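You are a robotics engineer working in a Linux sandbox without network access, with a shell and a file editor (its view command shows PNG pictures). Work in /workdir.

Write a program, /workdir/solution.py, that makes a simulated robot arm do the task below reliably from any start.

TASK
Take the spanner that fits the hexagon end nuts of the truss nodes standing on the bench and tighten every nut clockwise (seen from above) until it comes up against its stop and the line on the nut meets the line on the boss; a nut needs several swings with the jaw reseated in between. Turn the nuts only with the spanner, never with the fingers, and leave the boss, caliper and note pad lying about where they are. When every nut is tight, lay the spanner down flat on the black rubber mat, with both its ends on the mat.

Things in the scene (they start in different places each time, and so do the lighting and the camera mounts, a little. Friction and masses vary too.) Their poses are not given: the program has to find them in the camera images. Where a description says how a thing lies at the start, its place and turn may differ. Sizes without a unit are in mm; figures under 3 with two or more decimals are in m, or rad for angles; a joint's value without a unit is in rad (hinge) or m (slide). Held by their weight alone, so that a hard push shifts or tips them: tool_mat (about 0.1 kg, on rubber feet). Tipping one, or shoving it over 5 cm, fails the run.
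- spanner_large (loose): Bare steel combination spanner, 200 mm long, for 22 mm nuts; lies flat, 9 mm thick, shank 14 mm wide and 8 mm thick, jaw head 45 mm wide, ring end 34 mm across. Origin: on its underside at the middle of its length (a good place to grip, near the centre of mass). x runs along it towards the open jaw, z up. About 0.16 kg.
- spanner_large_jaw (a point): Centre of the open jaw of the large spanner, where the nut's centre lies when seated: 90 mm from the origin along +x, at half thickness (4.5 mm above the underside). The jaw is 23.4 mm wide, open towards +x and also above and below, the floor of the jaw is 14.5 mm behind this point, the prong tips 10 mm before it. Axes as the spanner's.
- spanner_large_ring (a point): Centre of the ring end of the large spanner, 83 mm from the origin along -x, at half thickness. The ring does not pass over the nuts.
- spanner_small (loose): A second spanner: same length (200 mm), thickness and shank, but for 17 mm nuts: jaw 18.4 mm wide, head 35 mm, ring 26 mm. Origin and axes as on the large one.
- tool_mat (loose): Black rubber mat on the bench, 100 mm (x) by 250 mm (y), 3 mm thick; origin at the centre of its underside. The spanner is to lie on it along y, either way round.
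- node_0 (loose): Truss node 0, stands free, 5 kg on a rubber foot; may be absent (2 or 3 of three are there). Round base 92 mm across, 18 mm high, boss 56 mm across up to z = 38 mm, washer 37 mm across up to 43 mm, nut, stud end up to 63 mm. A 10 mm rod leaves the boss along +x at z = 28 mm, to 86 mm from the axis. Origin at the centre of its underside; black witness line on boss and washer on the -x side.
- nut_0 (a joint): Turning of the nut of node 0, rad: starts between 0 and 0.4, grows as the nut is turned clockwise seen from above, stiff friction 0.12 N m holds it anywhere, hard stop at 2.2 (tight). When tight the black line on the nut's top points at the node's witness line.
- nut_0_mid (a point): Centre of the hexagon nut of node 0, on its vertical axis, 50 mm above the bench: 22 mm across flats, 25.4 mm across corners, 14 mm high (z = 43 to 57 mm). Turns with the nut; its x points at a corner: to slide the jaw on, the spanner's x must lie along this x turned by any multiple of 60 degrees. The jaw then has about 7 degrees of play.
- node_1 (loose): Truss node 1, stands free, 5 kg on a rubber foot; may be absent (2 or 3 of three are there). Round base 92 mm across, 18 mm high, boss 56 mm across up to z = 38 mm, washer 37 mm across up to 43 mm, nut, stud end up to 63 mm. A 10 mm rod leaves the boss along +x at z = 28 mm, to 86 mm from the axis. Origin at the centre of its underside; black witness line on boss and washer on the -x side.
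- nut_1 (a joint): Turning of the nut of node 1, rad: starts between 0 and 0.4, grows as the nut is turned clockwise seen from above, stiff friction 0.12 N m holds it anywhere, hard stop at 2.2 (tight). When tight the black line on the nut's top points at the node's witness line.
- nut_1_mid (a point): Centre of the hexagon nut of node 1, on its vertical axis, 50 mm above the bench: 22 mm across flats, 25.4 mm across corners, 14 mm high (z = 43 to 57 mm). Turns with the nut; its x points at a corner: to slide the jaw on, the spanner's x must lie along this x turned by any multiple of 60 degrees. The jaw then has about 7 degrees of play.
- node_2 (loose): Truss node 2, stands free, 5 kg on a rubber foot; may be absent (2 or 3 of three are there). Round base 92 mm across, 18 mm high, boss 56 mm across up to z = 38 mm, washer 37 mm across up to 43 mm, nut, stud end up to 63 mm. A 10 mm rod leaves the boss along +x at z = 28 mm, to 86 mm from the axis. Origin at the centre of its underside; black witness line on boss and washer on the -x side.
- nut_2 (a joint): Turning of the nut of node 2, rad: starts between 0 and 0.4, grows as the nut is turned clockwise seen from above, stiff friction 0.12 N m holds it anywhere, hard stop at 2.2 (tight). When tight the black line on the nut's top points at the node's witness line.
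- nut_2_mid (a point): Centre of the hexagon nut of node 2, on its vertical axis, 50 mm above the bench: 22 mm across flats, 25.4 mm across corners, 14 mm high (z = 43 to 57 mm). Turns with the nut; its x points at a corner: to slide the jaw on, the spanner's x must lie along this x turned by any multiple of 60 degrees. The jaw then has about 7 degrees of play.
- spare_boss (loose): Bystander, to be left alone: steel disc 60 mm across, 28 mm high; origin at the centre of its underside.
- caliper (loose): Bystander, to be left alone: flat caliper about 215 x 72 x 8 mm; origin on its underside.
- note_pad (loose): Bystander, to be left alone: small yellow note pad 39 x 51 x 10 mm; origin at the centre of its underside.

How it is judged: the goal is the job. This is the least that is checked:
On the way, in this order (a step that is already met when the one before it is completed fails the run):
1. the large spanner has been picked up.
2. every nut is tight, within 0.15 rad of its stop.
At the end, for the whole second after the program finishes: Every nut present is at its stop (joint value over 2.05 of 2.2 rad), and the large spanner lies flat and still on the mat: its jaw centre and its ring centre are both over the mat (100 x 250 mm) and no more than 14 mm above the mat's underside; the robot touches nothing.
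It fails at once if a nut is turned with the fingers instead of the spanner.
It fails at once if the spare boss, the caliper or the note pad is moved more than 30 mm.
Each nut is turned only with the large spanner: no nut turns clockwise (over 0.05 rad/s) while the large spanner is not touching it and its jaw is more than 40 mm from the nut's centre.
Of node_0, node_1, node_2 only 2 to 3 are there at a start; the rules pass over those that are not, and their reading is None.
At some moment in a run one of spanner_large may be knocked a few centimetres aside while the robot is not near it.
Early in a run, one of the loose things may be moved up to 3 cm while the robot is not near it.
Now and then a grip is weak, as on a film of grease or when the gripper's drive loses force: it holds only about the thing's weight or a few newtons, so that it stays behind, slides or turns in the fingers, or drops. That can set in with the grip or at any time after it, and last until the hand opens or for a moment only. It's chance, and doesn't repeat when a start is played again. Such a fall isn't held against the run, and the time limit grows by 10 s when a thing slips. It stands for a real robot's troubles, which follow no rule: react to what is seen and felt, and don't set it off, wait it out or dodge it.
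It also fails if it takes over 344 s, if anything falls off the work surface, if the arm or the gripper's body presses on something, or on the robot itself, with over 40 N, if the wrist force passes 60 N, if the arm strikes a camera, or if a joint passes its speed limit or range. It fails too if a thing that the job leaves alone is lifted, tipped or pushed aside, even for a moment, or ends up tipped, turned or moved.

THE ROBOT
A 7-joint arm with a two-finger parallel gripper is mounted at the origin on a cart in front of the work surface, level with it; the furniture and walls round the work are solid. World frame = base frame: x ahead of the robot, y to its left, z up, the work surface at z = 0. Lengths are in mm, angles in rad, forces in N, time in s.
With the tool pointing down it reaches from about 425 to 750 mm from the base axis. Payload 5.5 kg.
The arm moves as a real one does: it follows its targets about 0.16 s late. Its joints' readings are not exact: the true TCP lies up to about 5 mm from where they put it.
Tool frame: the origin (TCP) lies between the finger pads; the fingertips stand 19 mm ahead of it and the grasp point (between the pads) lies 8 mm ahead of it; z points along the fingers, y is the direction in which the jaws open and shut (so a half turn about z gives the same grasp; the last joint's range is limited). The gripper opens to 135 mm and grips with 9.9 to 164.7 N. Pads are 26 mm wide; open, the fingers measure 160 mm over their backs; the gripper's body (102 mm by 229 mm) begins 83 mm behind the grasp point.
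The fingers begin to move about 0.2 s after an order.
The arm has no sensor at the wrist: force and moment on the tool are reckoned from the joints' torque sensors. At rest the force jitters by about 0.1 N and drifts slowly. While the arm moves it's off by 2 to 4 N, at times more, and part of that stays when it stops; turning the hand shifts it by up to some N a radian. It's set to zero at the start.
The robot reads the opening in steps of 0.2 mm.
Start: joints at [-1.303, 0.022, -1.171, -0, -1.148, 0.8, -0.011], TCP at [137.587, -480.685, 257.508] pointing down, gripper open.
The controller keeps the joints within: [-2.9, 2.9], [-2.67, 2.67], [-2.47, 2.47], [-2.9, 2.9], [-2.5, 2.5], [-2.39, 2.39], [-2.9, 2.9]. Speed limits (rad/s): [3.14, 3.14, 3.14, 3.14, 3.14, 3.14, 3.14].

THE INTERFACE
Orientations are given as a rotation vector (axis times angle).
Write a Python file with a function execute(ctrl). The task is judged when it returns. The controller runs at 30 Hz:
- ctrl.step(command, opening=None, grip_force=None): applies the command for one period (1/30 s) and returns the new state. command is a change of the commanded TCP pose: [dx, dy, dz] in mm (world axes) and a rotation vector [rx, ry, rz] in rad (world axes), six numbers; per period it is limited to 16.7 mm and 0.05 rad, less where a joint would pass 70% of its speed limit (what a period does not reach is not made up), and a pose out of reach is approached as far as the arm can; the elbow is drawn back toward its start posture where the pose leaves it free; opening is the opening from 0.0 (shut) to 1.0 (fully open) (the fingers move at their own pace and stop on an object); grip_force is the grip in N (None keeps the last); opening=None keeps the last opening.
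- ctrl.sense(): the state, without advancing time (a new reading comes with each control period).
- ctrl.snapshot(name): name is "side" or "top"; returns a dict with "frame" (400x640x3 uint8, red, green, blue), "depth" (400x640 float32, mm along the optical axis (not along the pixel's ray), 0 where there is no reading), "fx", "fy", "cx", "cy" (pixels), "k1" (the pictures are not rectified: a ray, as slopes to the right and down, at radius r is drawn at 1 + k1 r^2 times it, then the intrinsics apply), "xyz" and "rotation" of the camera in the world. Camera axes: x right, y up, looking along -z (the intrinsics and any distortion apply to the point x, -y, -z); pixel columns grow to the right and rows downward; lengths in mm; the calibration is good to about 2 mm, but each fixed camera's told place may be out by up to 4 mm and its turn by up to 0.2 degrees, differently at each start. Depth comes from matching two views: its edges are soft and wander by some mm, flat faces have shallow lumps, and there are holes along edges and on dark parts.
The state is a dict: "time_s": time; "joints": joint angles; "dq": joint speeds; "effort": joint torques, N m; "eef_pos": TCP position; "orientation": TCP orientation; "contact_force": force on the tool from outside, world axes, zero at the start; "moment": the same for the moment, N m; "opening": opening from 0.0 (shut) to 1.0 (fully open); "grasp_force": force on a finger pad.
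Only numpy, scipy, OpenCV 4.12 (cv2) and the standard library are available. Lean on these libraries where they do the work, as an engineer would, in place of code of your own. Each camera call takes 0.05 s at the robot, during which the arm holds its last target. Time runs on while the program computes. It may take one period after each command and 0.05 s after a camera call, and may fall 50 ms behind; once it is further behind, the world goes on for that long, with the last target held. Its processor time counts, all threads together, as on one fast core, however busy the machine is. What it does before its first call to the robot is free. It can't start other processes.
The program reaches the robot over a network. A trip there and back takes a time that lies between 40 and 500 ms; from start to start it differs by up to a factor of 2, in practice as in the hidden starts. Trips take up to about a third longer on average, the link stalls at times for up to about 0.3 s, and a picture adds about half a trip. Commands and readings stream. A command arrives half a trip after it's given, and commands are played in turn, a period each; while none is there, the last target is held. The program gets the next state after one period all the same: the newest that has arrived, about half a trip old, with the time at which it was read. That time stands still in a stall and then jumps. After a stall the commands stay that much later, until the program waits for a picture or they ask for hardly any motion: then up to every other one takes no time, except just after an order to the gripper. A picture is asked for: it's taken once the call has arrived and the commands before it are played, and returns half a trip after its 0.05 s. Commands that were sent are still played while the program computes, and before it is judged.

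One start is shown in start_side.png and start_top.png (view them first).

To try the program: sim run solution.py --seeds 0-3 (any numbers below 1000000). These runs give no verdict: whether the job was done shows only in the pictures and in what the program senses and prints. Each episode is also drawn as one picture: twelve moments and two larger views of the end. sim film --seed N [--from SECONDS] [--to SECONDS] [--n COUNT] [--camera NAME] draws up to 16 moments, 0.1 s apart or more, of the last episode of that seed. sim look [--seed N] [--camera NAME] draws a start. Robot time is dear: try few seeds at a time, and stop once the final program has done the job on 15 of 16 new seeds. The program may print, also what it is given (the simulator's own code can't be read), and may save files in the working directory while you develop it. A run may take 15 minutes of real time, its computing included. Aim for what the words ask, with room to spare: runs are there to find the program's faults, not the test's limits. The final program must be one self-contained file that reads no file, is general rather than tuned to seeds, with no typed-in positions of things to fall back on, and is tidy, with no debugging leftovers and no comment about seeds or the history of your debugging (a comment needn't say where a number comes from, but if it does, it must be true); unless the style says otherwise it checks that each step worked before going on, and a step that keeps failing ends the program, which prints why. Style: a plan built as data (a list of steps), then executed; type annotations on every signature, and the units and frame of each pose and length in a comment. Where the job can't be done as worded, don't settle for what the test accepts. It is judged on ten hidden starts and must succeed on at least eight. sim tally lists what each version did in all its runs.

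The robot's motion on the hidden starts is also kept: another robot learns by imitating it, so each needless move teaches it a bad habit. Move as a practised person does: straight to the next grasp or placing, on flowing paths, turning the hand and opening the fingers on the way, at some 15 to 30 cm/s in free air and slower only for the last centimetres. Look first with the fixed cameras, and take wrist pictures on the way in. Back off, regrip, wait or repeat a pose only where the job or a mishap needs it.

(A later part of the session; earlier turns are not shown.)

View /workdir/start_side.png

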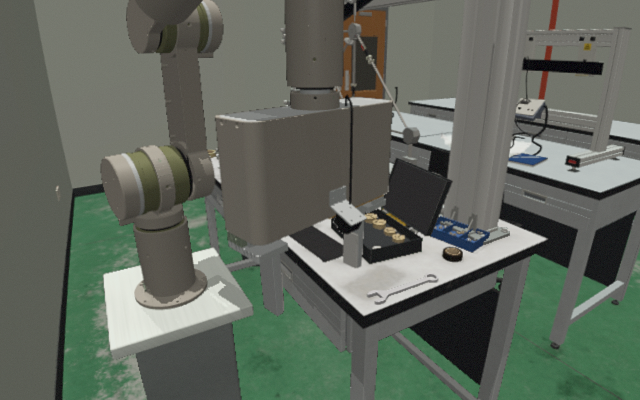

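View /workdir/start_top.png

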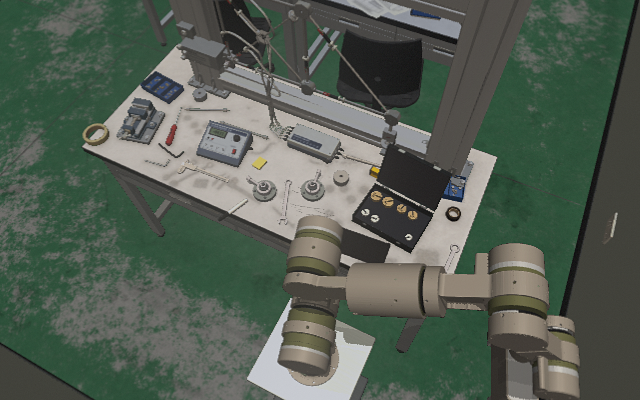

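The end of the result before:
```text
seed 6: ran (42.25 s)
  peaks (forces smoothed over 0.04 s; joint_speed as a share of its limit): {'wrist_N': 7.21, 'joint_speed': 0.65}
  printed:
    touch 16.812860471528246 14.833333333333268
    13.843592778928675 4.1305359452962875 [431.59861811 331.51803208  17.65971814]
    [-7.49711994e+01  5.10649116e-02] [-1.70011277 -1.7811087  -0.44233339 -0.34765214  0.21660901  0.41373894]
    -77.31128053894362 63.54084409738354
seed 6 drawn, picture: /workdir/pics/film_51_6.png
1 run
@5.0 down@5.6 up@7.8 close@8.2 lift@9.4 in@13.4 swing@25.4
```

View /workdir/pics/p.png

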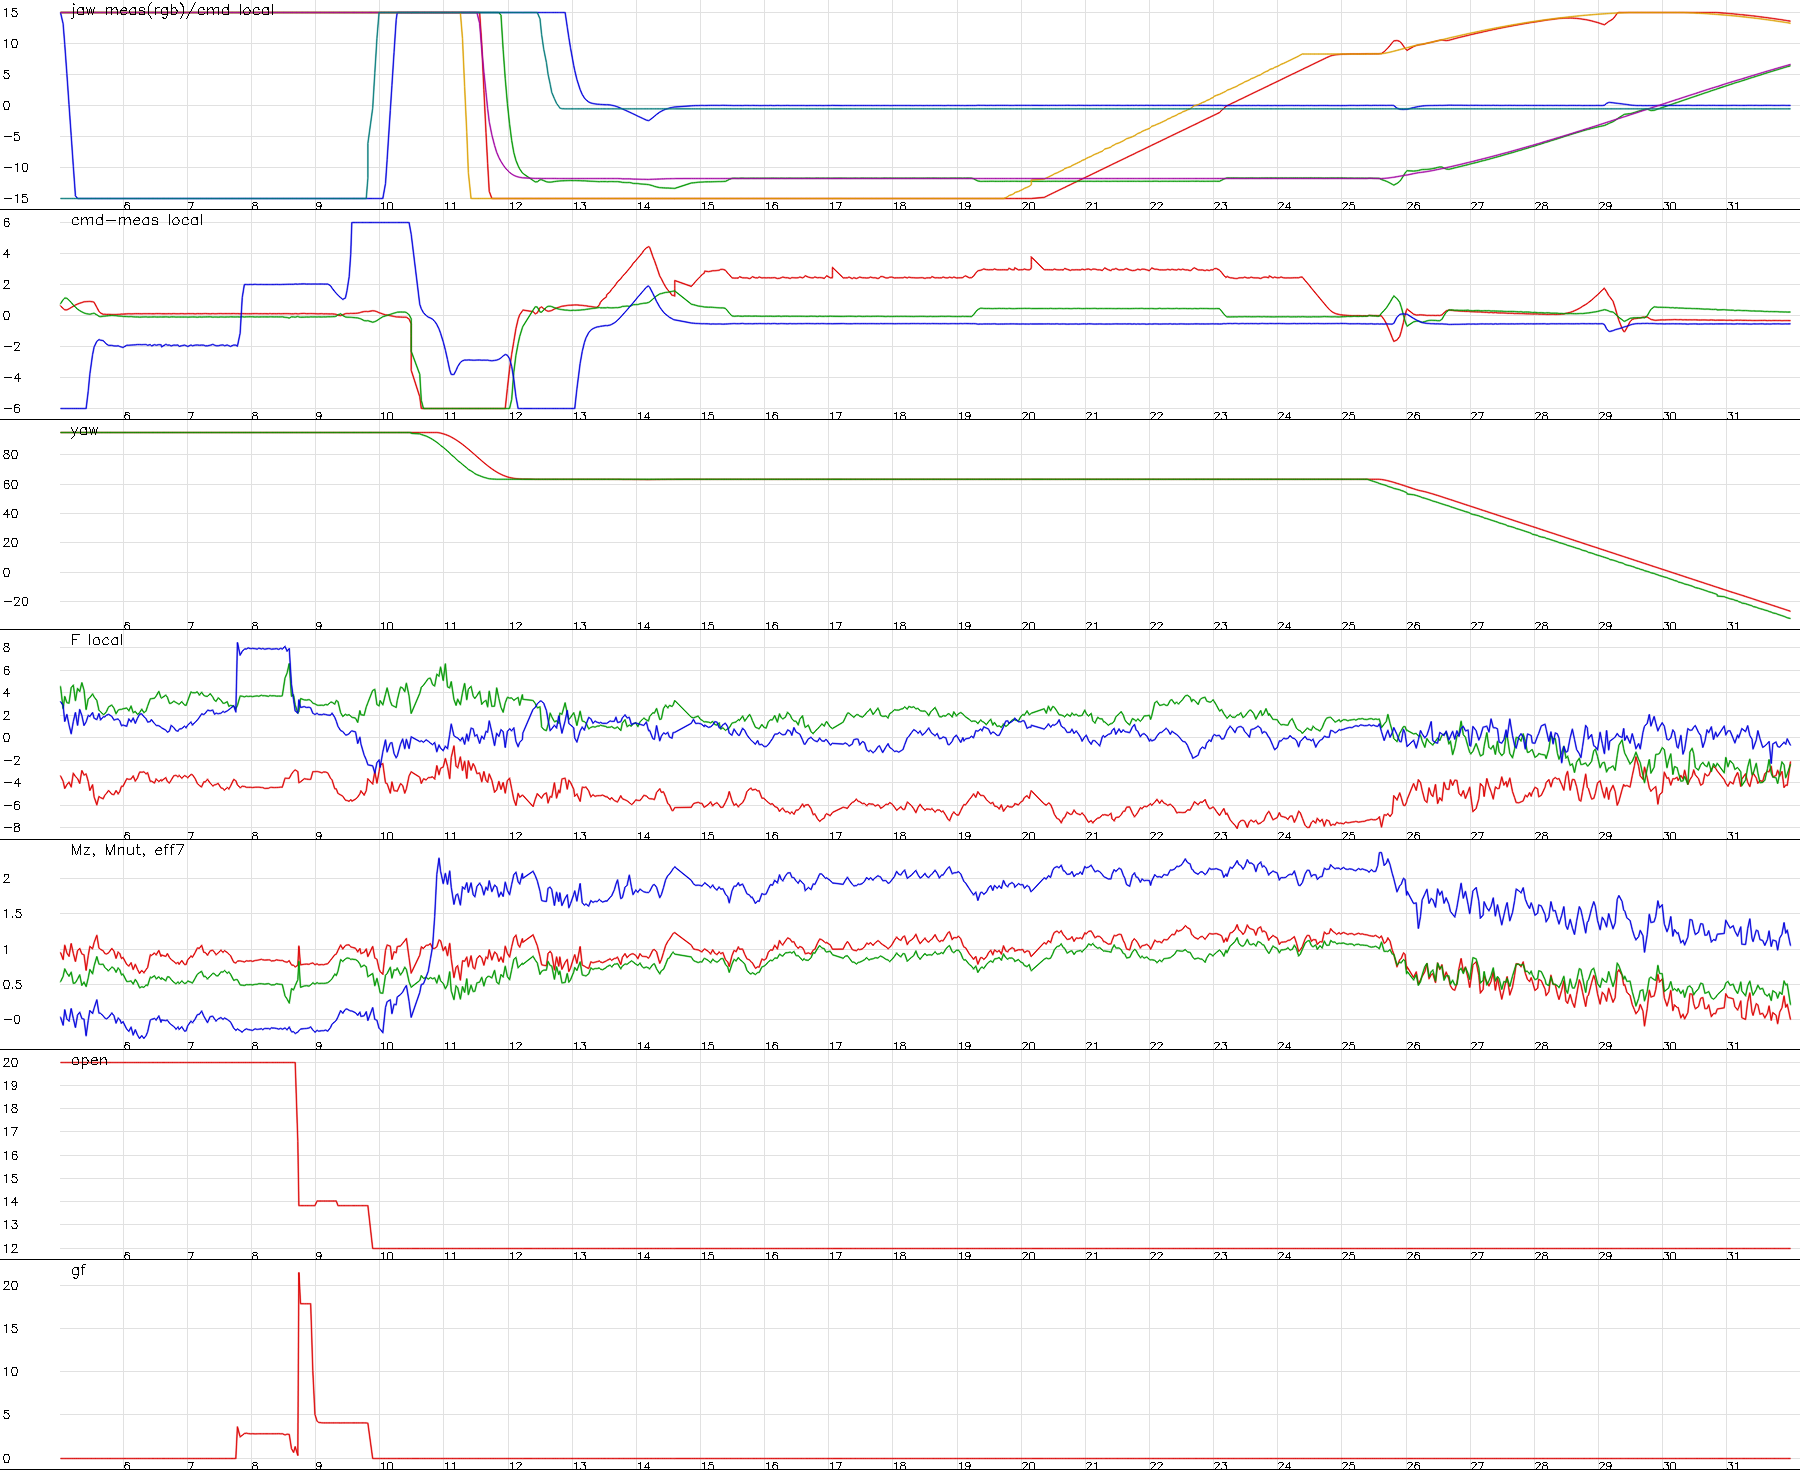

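```bash
cd /workdir; cp logs/e3.pkl logs/e3free.pkl; sim run run.py --seeds 6; python3 pl.py logs/e3.pkl 17 38
```

View /workdir/pics/p.png

```text
seed 6: ran (40.63 s)
  peaks (forces smoothed over 0.04 s; joint_speed as a share of its limit): {'wrist_N': 23.95, 'joint_speed': 0.63}
  printed:
    touch 16.812860471528246 14.833333333333268
    13.843592778928675 17.970482110977173 [431.62346833 331.53726542  17.60091162]
    [-88.55978241   1.82939841] [-13.03452401 -15.2000574    0.37285284  -3.78637511   2.96786539
       0.80252656]
    -77.31128053894362 63.54084409738354
seed 6 drawn, picture: /workdir/pics/film_52_6.png
1 run
in@17.0 swing@23.9 back@34.7 out@35.4
```

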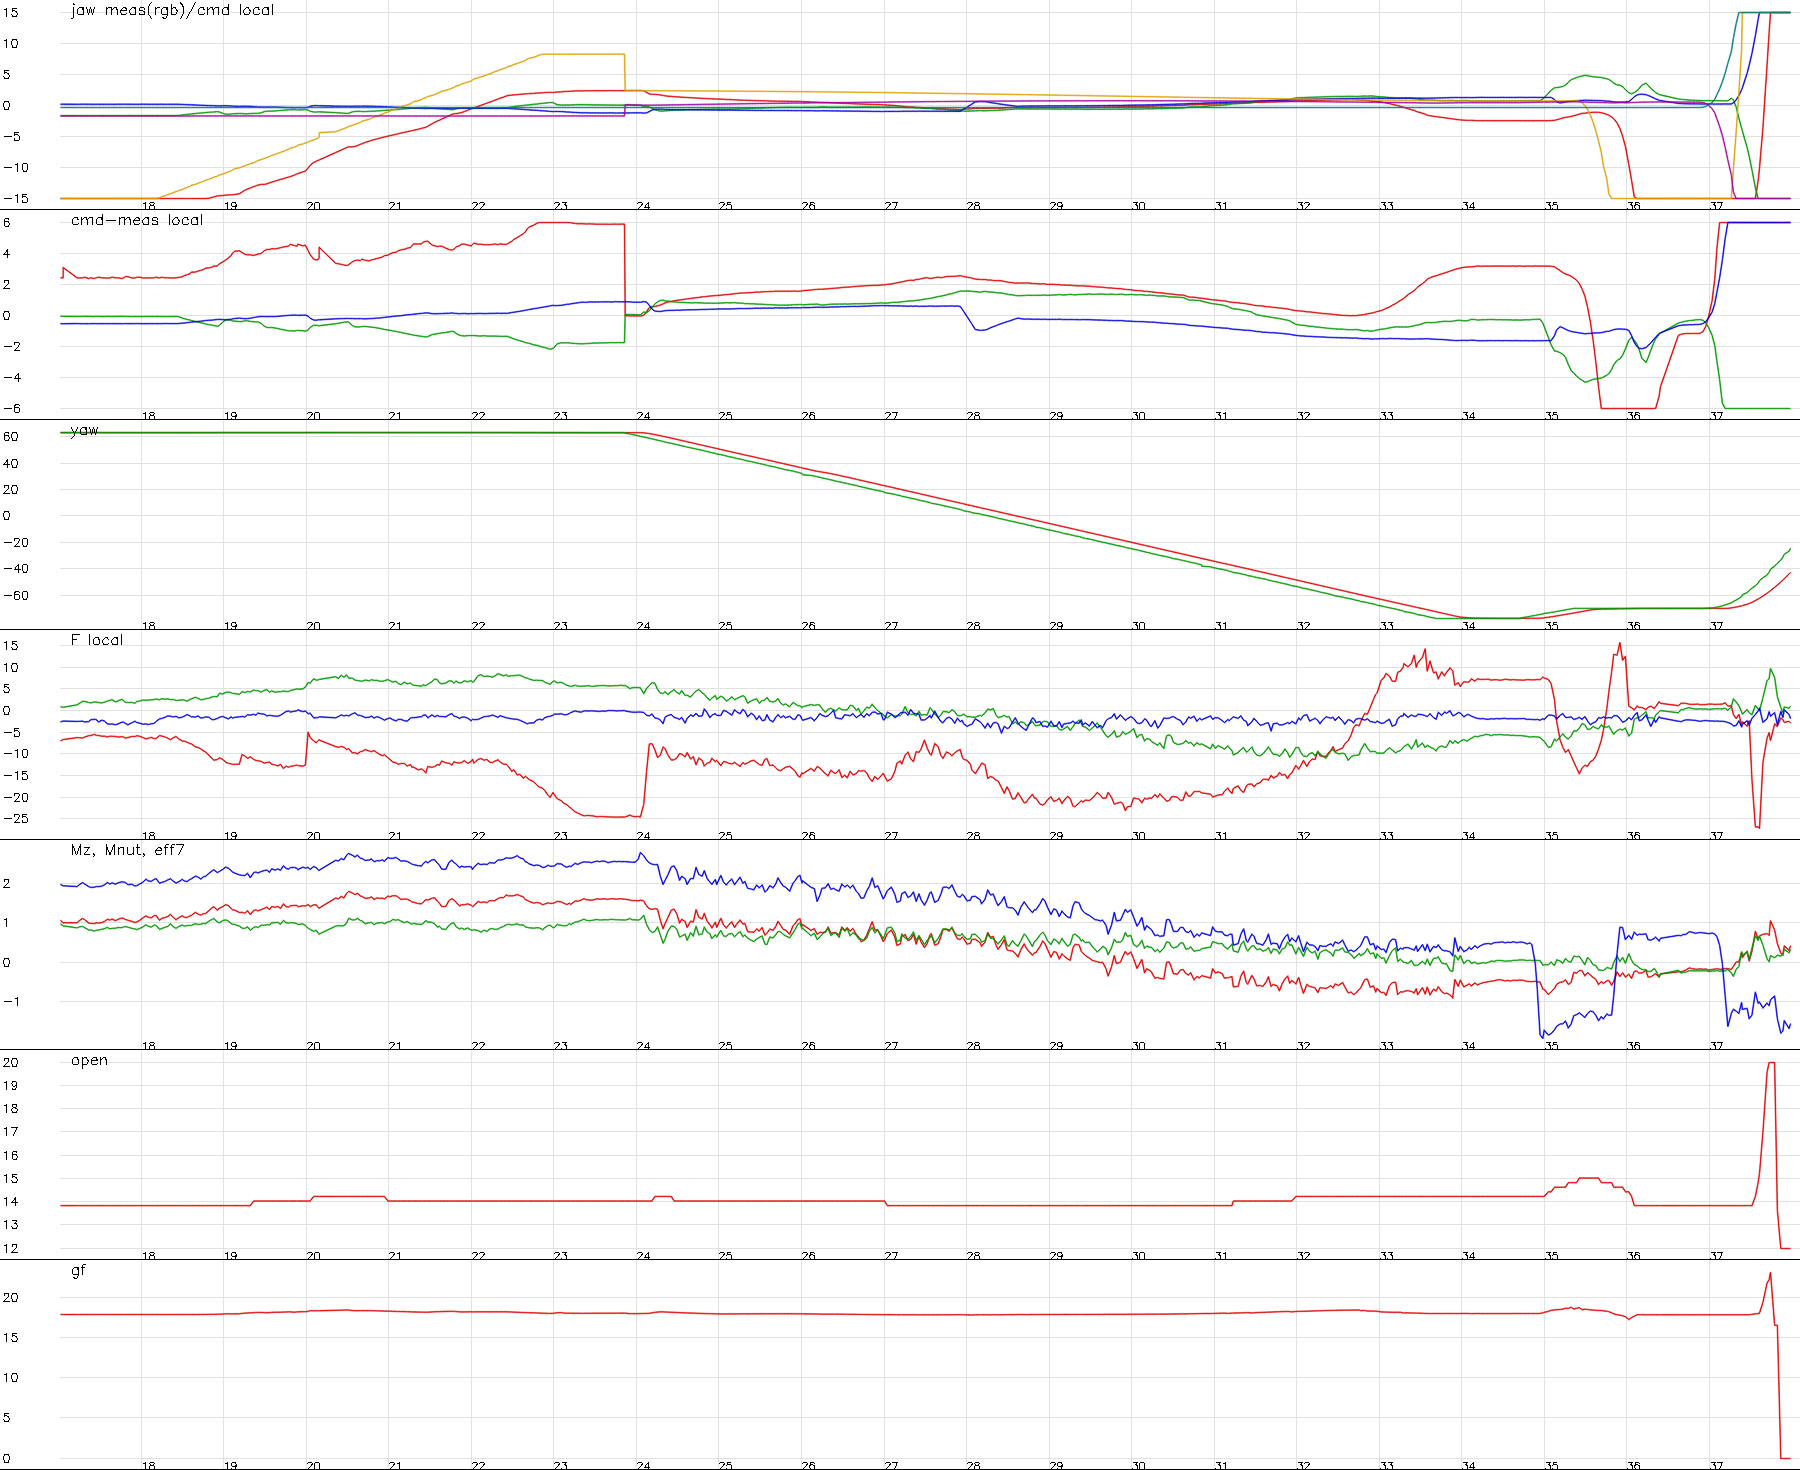

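```bash
cd /workdir; cat > t5.py <<'E'
from tv import *
from plot import plot
def sw(f):
    log,pics=pickle.load(open(f,'rb')); S=[l[2] for l in log if l[3]=='swing']; g=lambda k:np.array([s[k] for s in S])
    M=Rotation.from_rotvec(g('orientation')).as_matrix(); h=wrap(np.arctan2(M[:,1,0],M[:,0,0])-np.pi)
    F=g('contact_force'); m=g('moment'); loc=lambda v:np.c_[v[:,0]*np.cos(h)+v[:,1]*np.sin(h),-v[:,0]*np.sin(h)+v[:,1]*np.cos(h),v[:,2]]
    x=np.arange(-62,77,.3); f=lambda Y:np.array([np.interp(x,np.maximum.accumulate(-np.degrees(h)),y) for y in Y.T]).T
    return x,f(loc(F)),f(loc(m)),f(g('grasp_force')[:,None]),f(g('eef_pos')[:,:2]+90*unit(h).T),pics
x,F,M,G,J,pics=sw('logs/e3.pkl'); _,F0,M0,G0,J0,_=sw('logs/e3free.pkl')
plot(x,[('F',F-F0),('M',M-M0),('Mnut',np.c_[(M-M0)[:,2]-.09*(F-F0)[:,1]]),('F0',F0),('M0',M0),('G',G),('J',J-J[0])])
top=View(pics[0][0]); print([(n.xy.round(1),round(np.degrees(n.heading),1)) for n in find_nodes(top)])
o=pickle.load(open('d3/s06.pkl','rb'))['look'][0]
cv2.imwrite('pics/a.png',np.hstack([ortho(c,c['frame'],z=50,x0=480,x1=700,y0=180,y1=400,s=.3)[...,::-1] for c in (o,pics[0][0])]))
E
python3 t5.py; sim film --seed 6 --from 23 --to 38 --n 6 --camera top
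```

View /workdir/pics/p.png

View /workdir/pics/a.png

```text
[(array([581.5, 274.6]), np.float64(-165.0))]
picture: /workdir/pics/part_0_6.png
```

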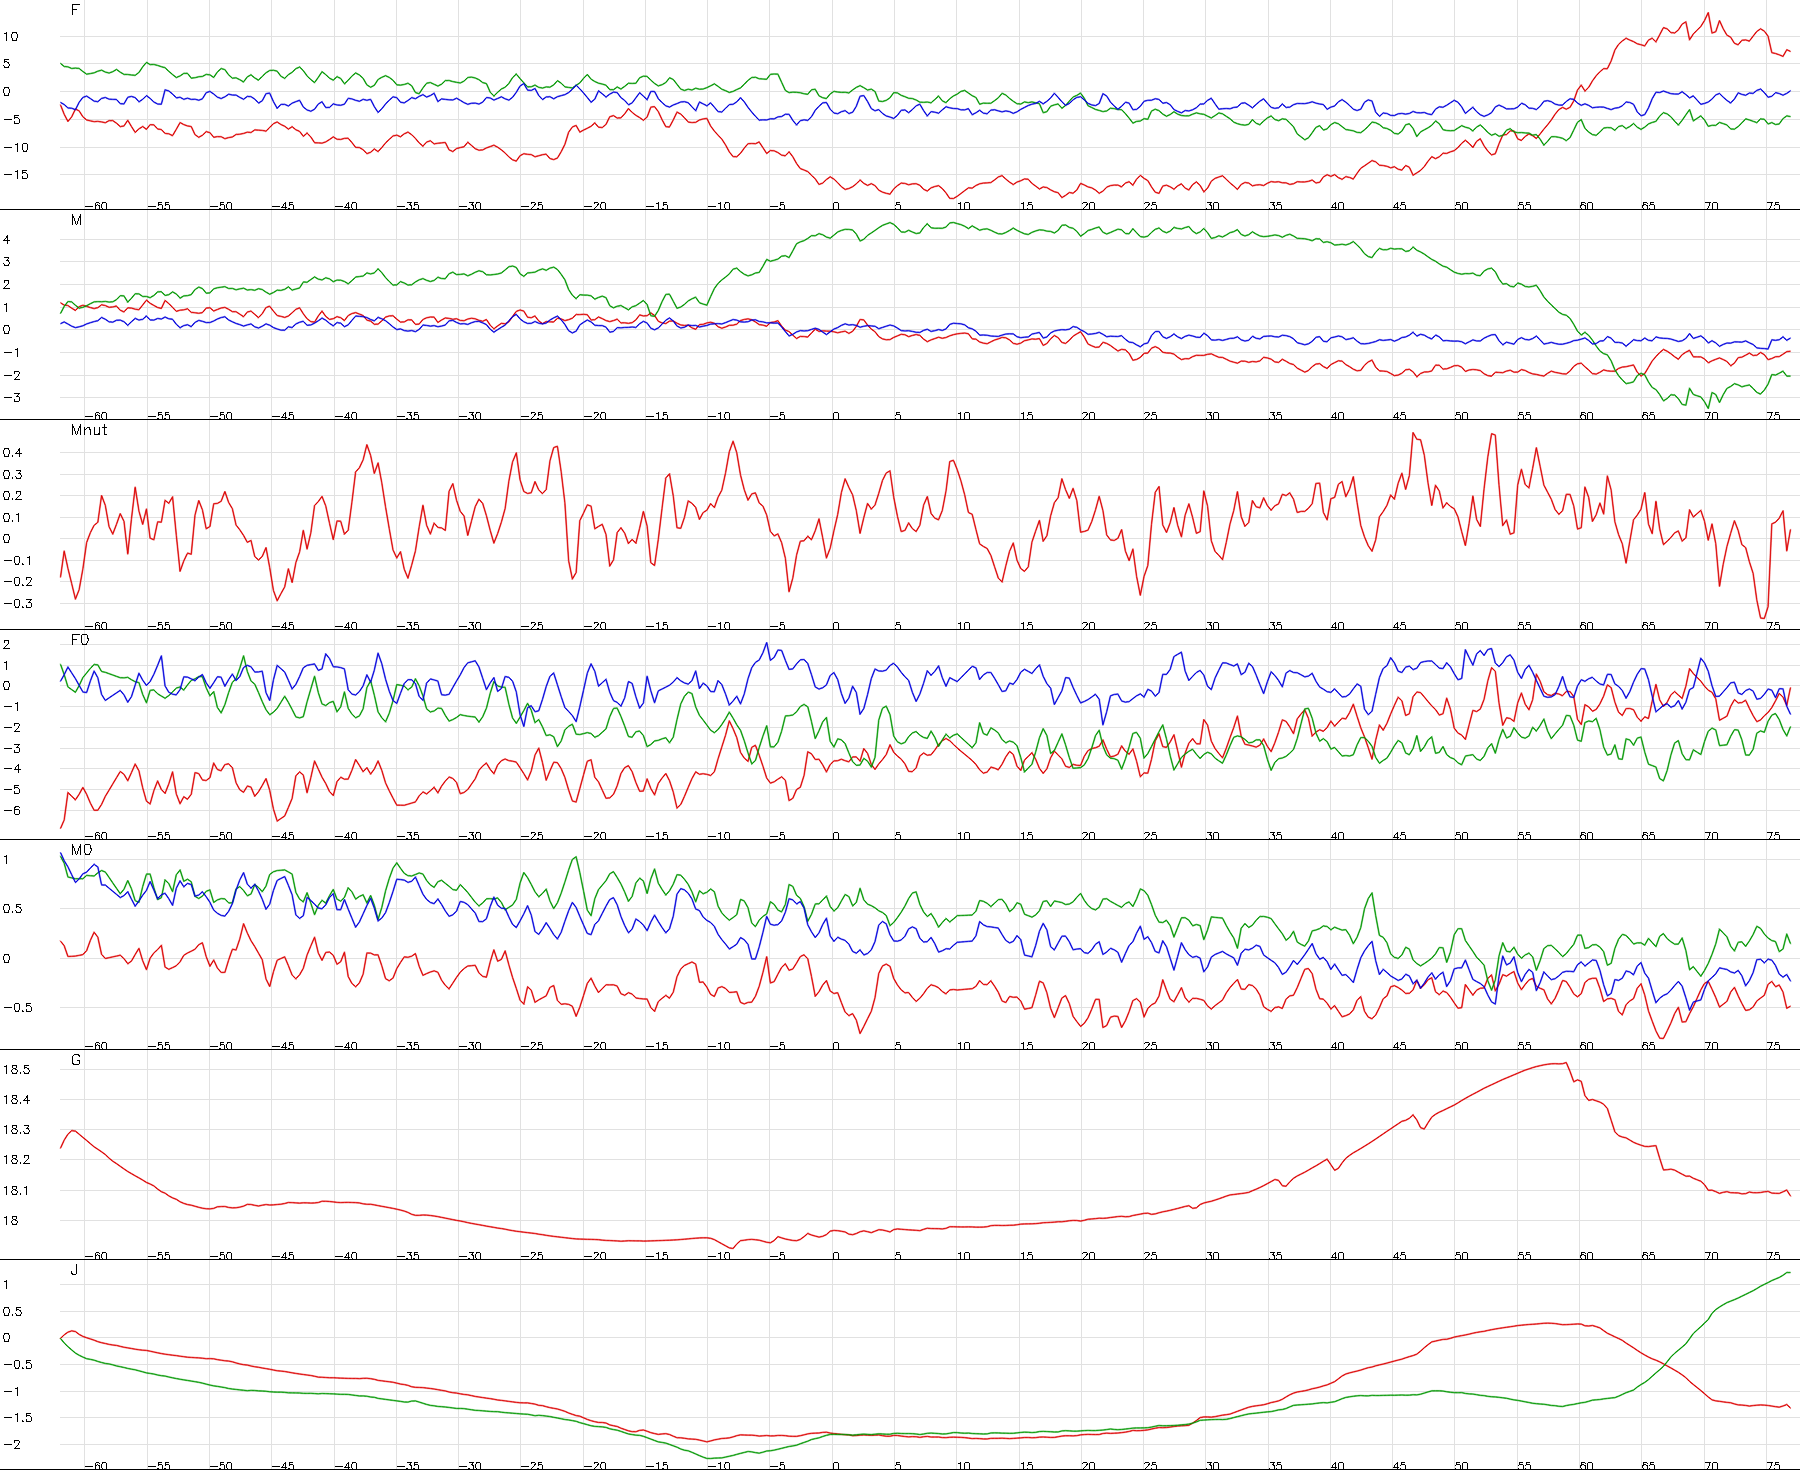

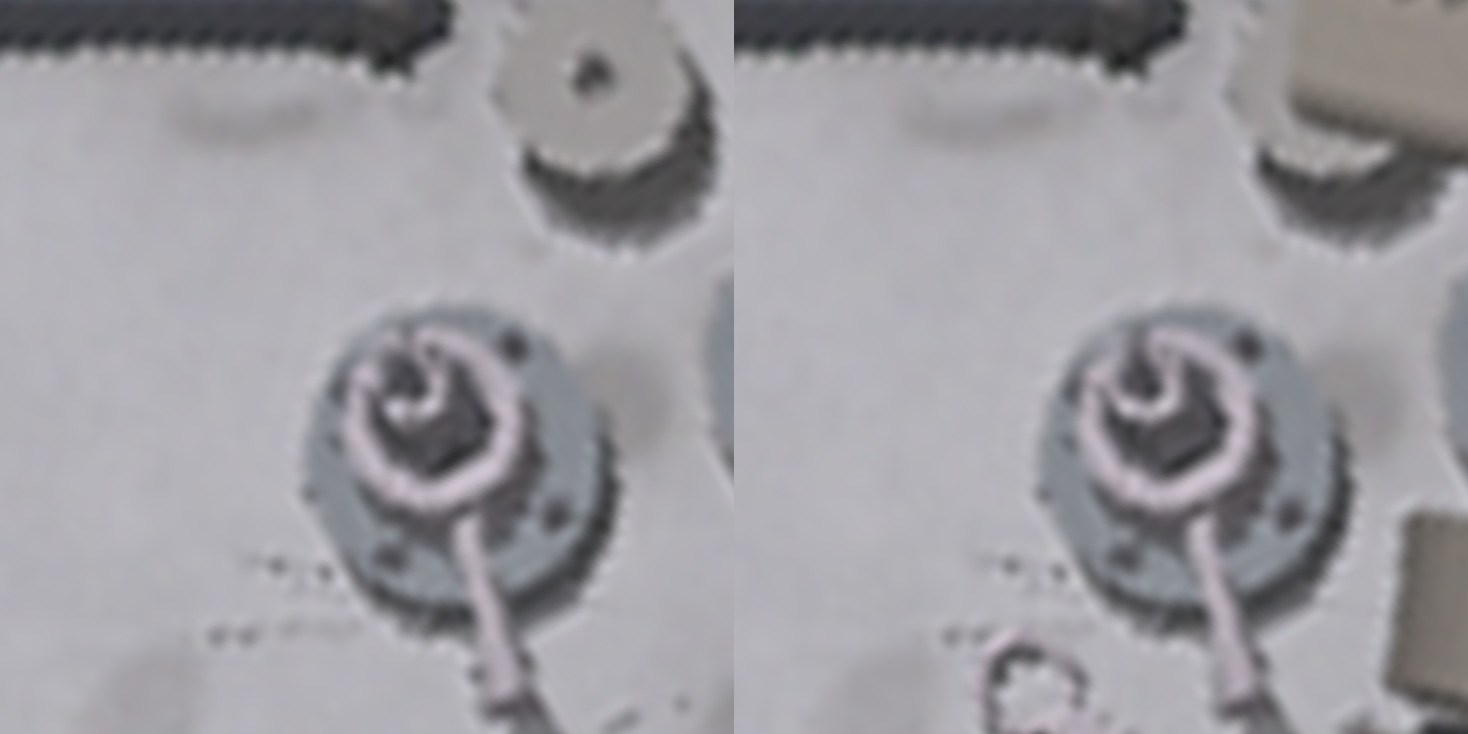

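```bash
cd /workdir; sed -e 's/h0-2.45/h0-3.2/; s/a.gf=18/a.gf=30/; s/e3.pkl/e4.pkl/; s/<14 and/<12 and/' -e 's/a.go(\[380,-100,220\],3.2,2); pics/a.go(a.p+(0,0,80),a.y,1); a.go([380,-100,220],3.2,3); pics/' exp3.py > exp4.py; cat parts/a_head.py expbase.py exp4.py > run.py; sim run run.py --seeds 6; python3 pl.py logs/e4.pkl 17 41; python3 - <<'E'
from tv import *
log,pics=pickle.load(open('logs/e4.pkl','rb'))
top=View(pics[0][0]); print([(n.xy.round(1),round(np.degrees(n.heading),1)) for n in find_nodes(top)])
E
```

View /workdir/pics/p.png

```text
seed 6: ran (45.47 s)
  peaks (forces smoothed over 0.04 s; joint_speed as a share of its limit): {'wrist_N': 15.23, 'joint_speed': 0.56}
  printed:
    touch 16.812860471528246 14.833333333333268
    13.645827167801123 29.97083455324173 [431.62189895 331.53579432  17.59868869]
    [-88.83274243   2.57117914] [-12.84368514 -10.91198484  -0.17372298  -2.86941315   2.85297506
       0.86014374]
    -120.28311517375523 63.54084409738354
seed 6 drawn, picture: /workdir/pics/film_53_6.png
1 run
in@17.0 swing@23.6 back@37.4 out@38.1 [(array([581.4, 274.6]), np.float64(-165.0))]
```

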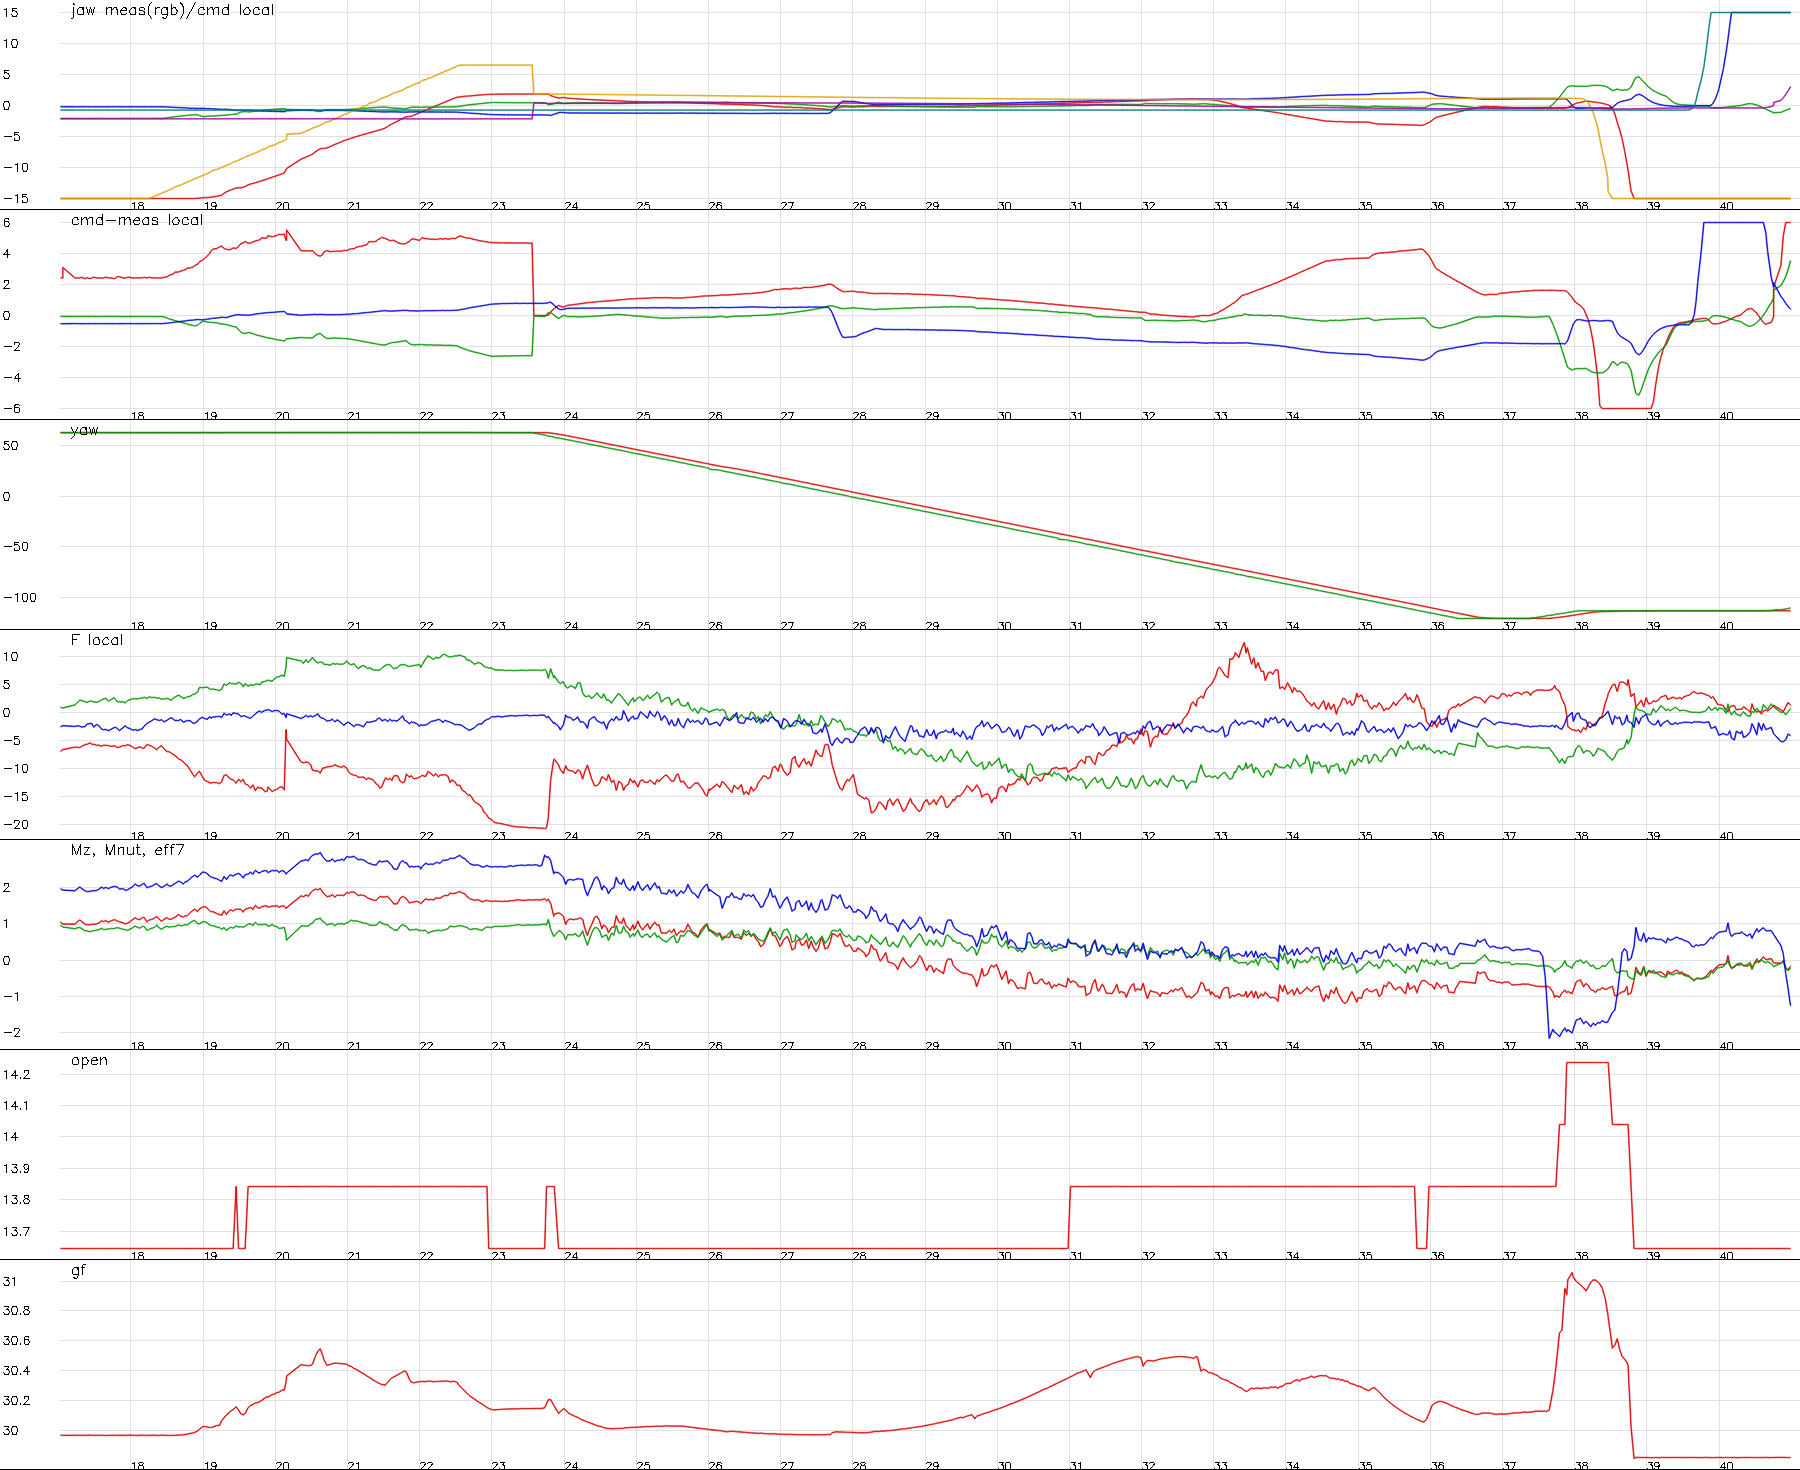

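```bash
cd /workdir; cat > t6.py <<'E'
from tv import *
shots=[pickle.load(open('d3/s06.pkl','rb'))['look']]+[pickle.load(open('logs/%s.pkl'%f,'rb'))[1][-1][:2] for f in sys.argv[1:]]
rows=[]
for cam in (0,1):
    v=View(shots[0][cam]); u,w=v.pixels(np.array([581.5+3*cam,274.6+2.5*cam,57.])).round().astype(int)
    P=[s[cam]['frame'][w-9:w+10,u-9:u+10].astype(int) for s in shots]
    big=lambda a:cv2.resize(np.clip(a,0,255).astype('u1'),None,fx=22,fy=22,interpolation=cv2.INTER_NEAREST)
    ims=[big(p) for p in P]
    for im in ims:
        for r,hs in ((12.7,np.radians(15+60*np.arange(7))),):
            q=v.pixels(np.c_[np.array([581.5+3*cam,274.6+2.5*cam])+r*unit(hs).T,np.full(7,57.)]); q=((q-(u-9.5,w-9.5))*22).astype('i4')
            cv2.polylines(im,[q],False,(255,0,0)); cv2.circle(im,tuple(q[0]),5,(0,255,0))
    rows.append(np.hstack(ims))
    if cam==0: rows.append(np.hstack([big(128+2*(P[i]-P[i-1])) for i in range(len(P))]))
cv2.imwrite('pics/a.png',np.vstack(rows)[...,::-1])
E
python3 t6.py e3free e3 e4
```

View /workdir/pics/a.png

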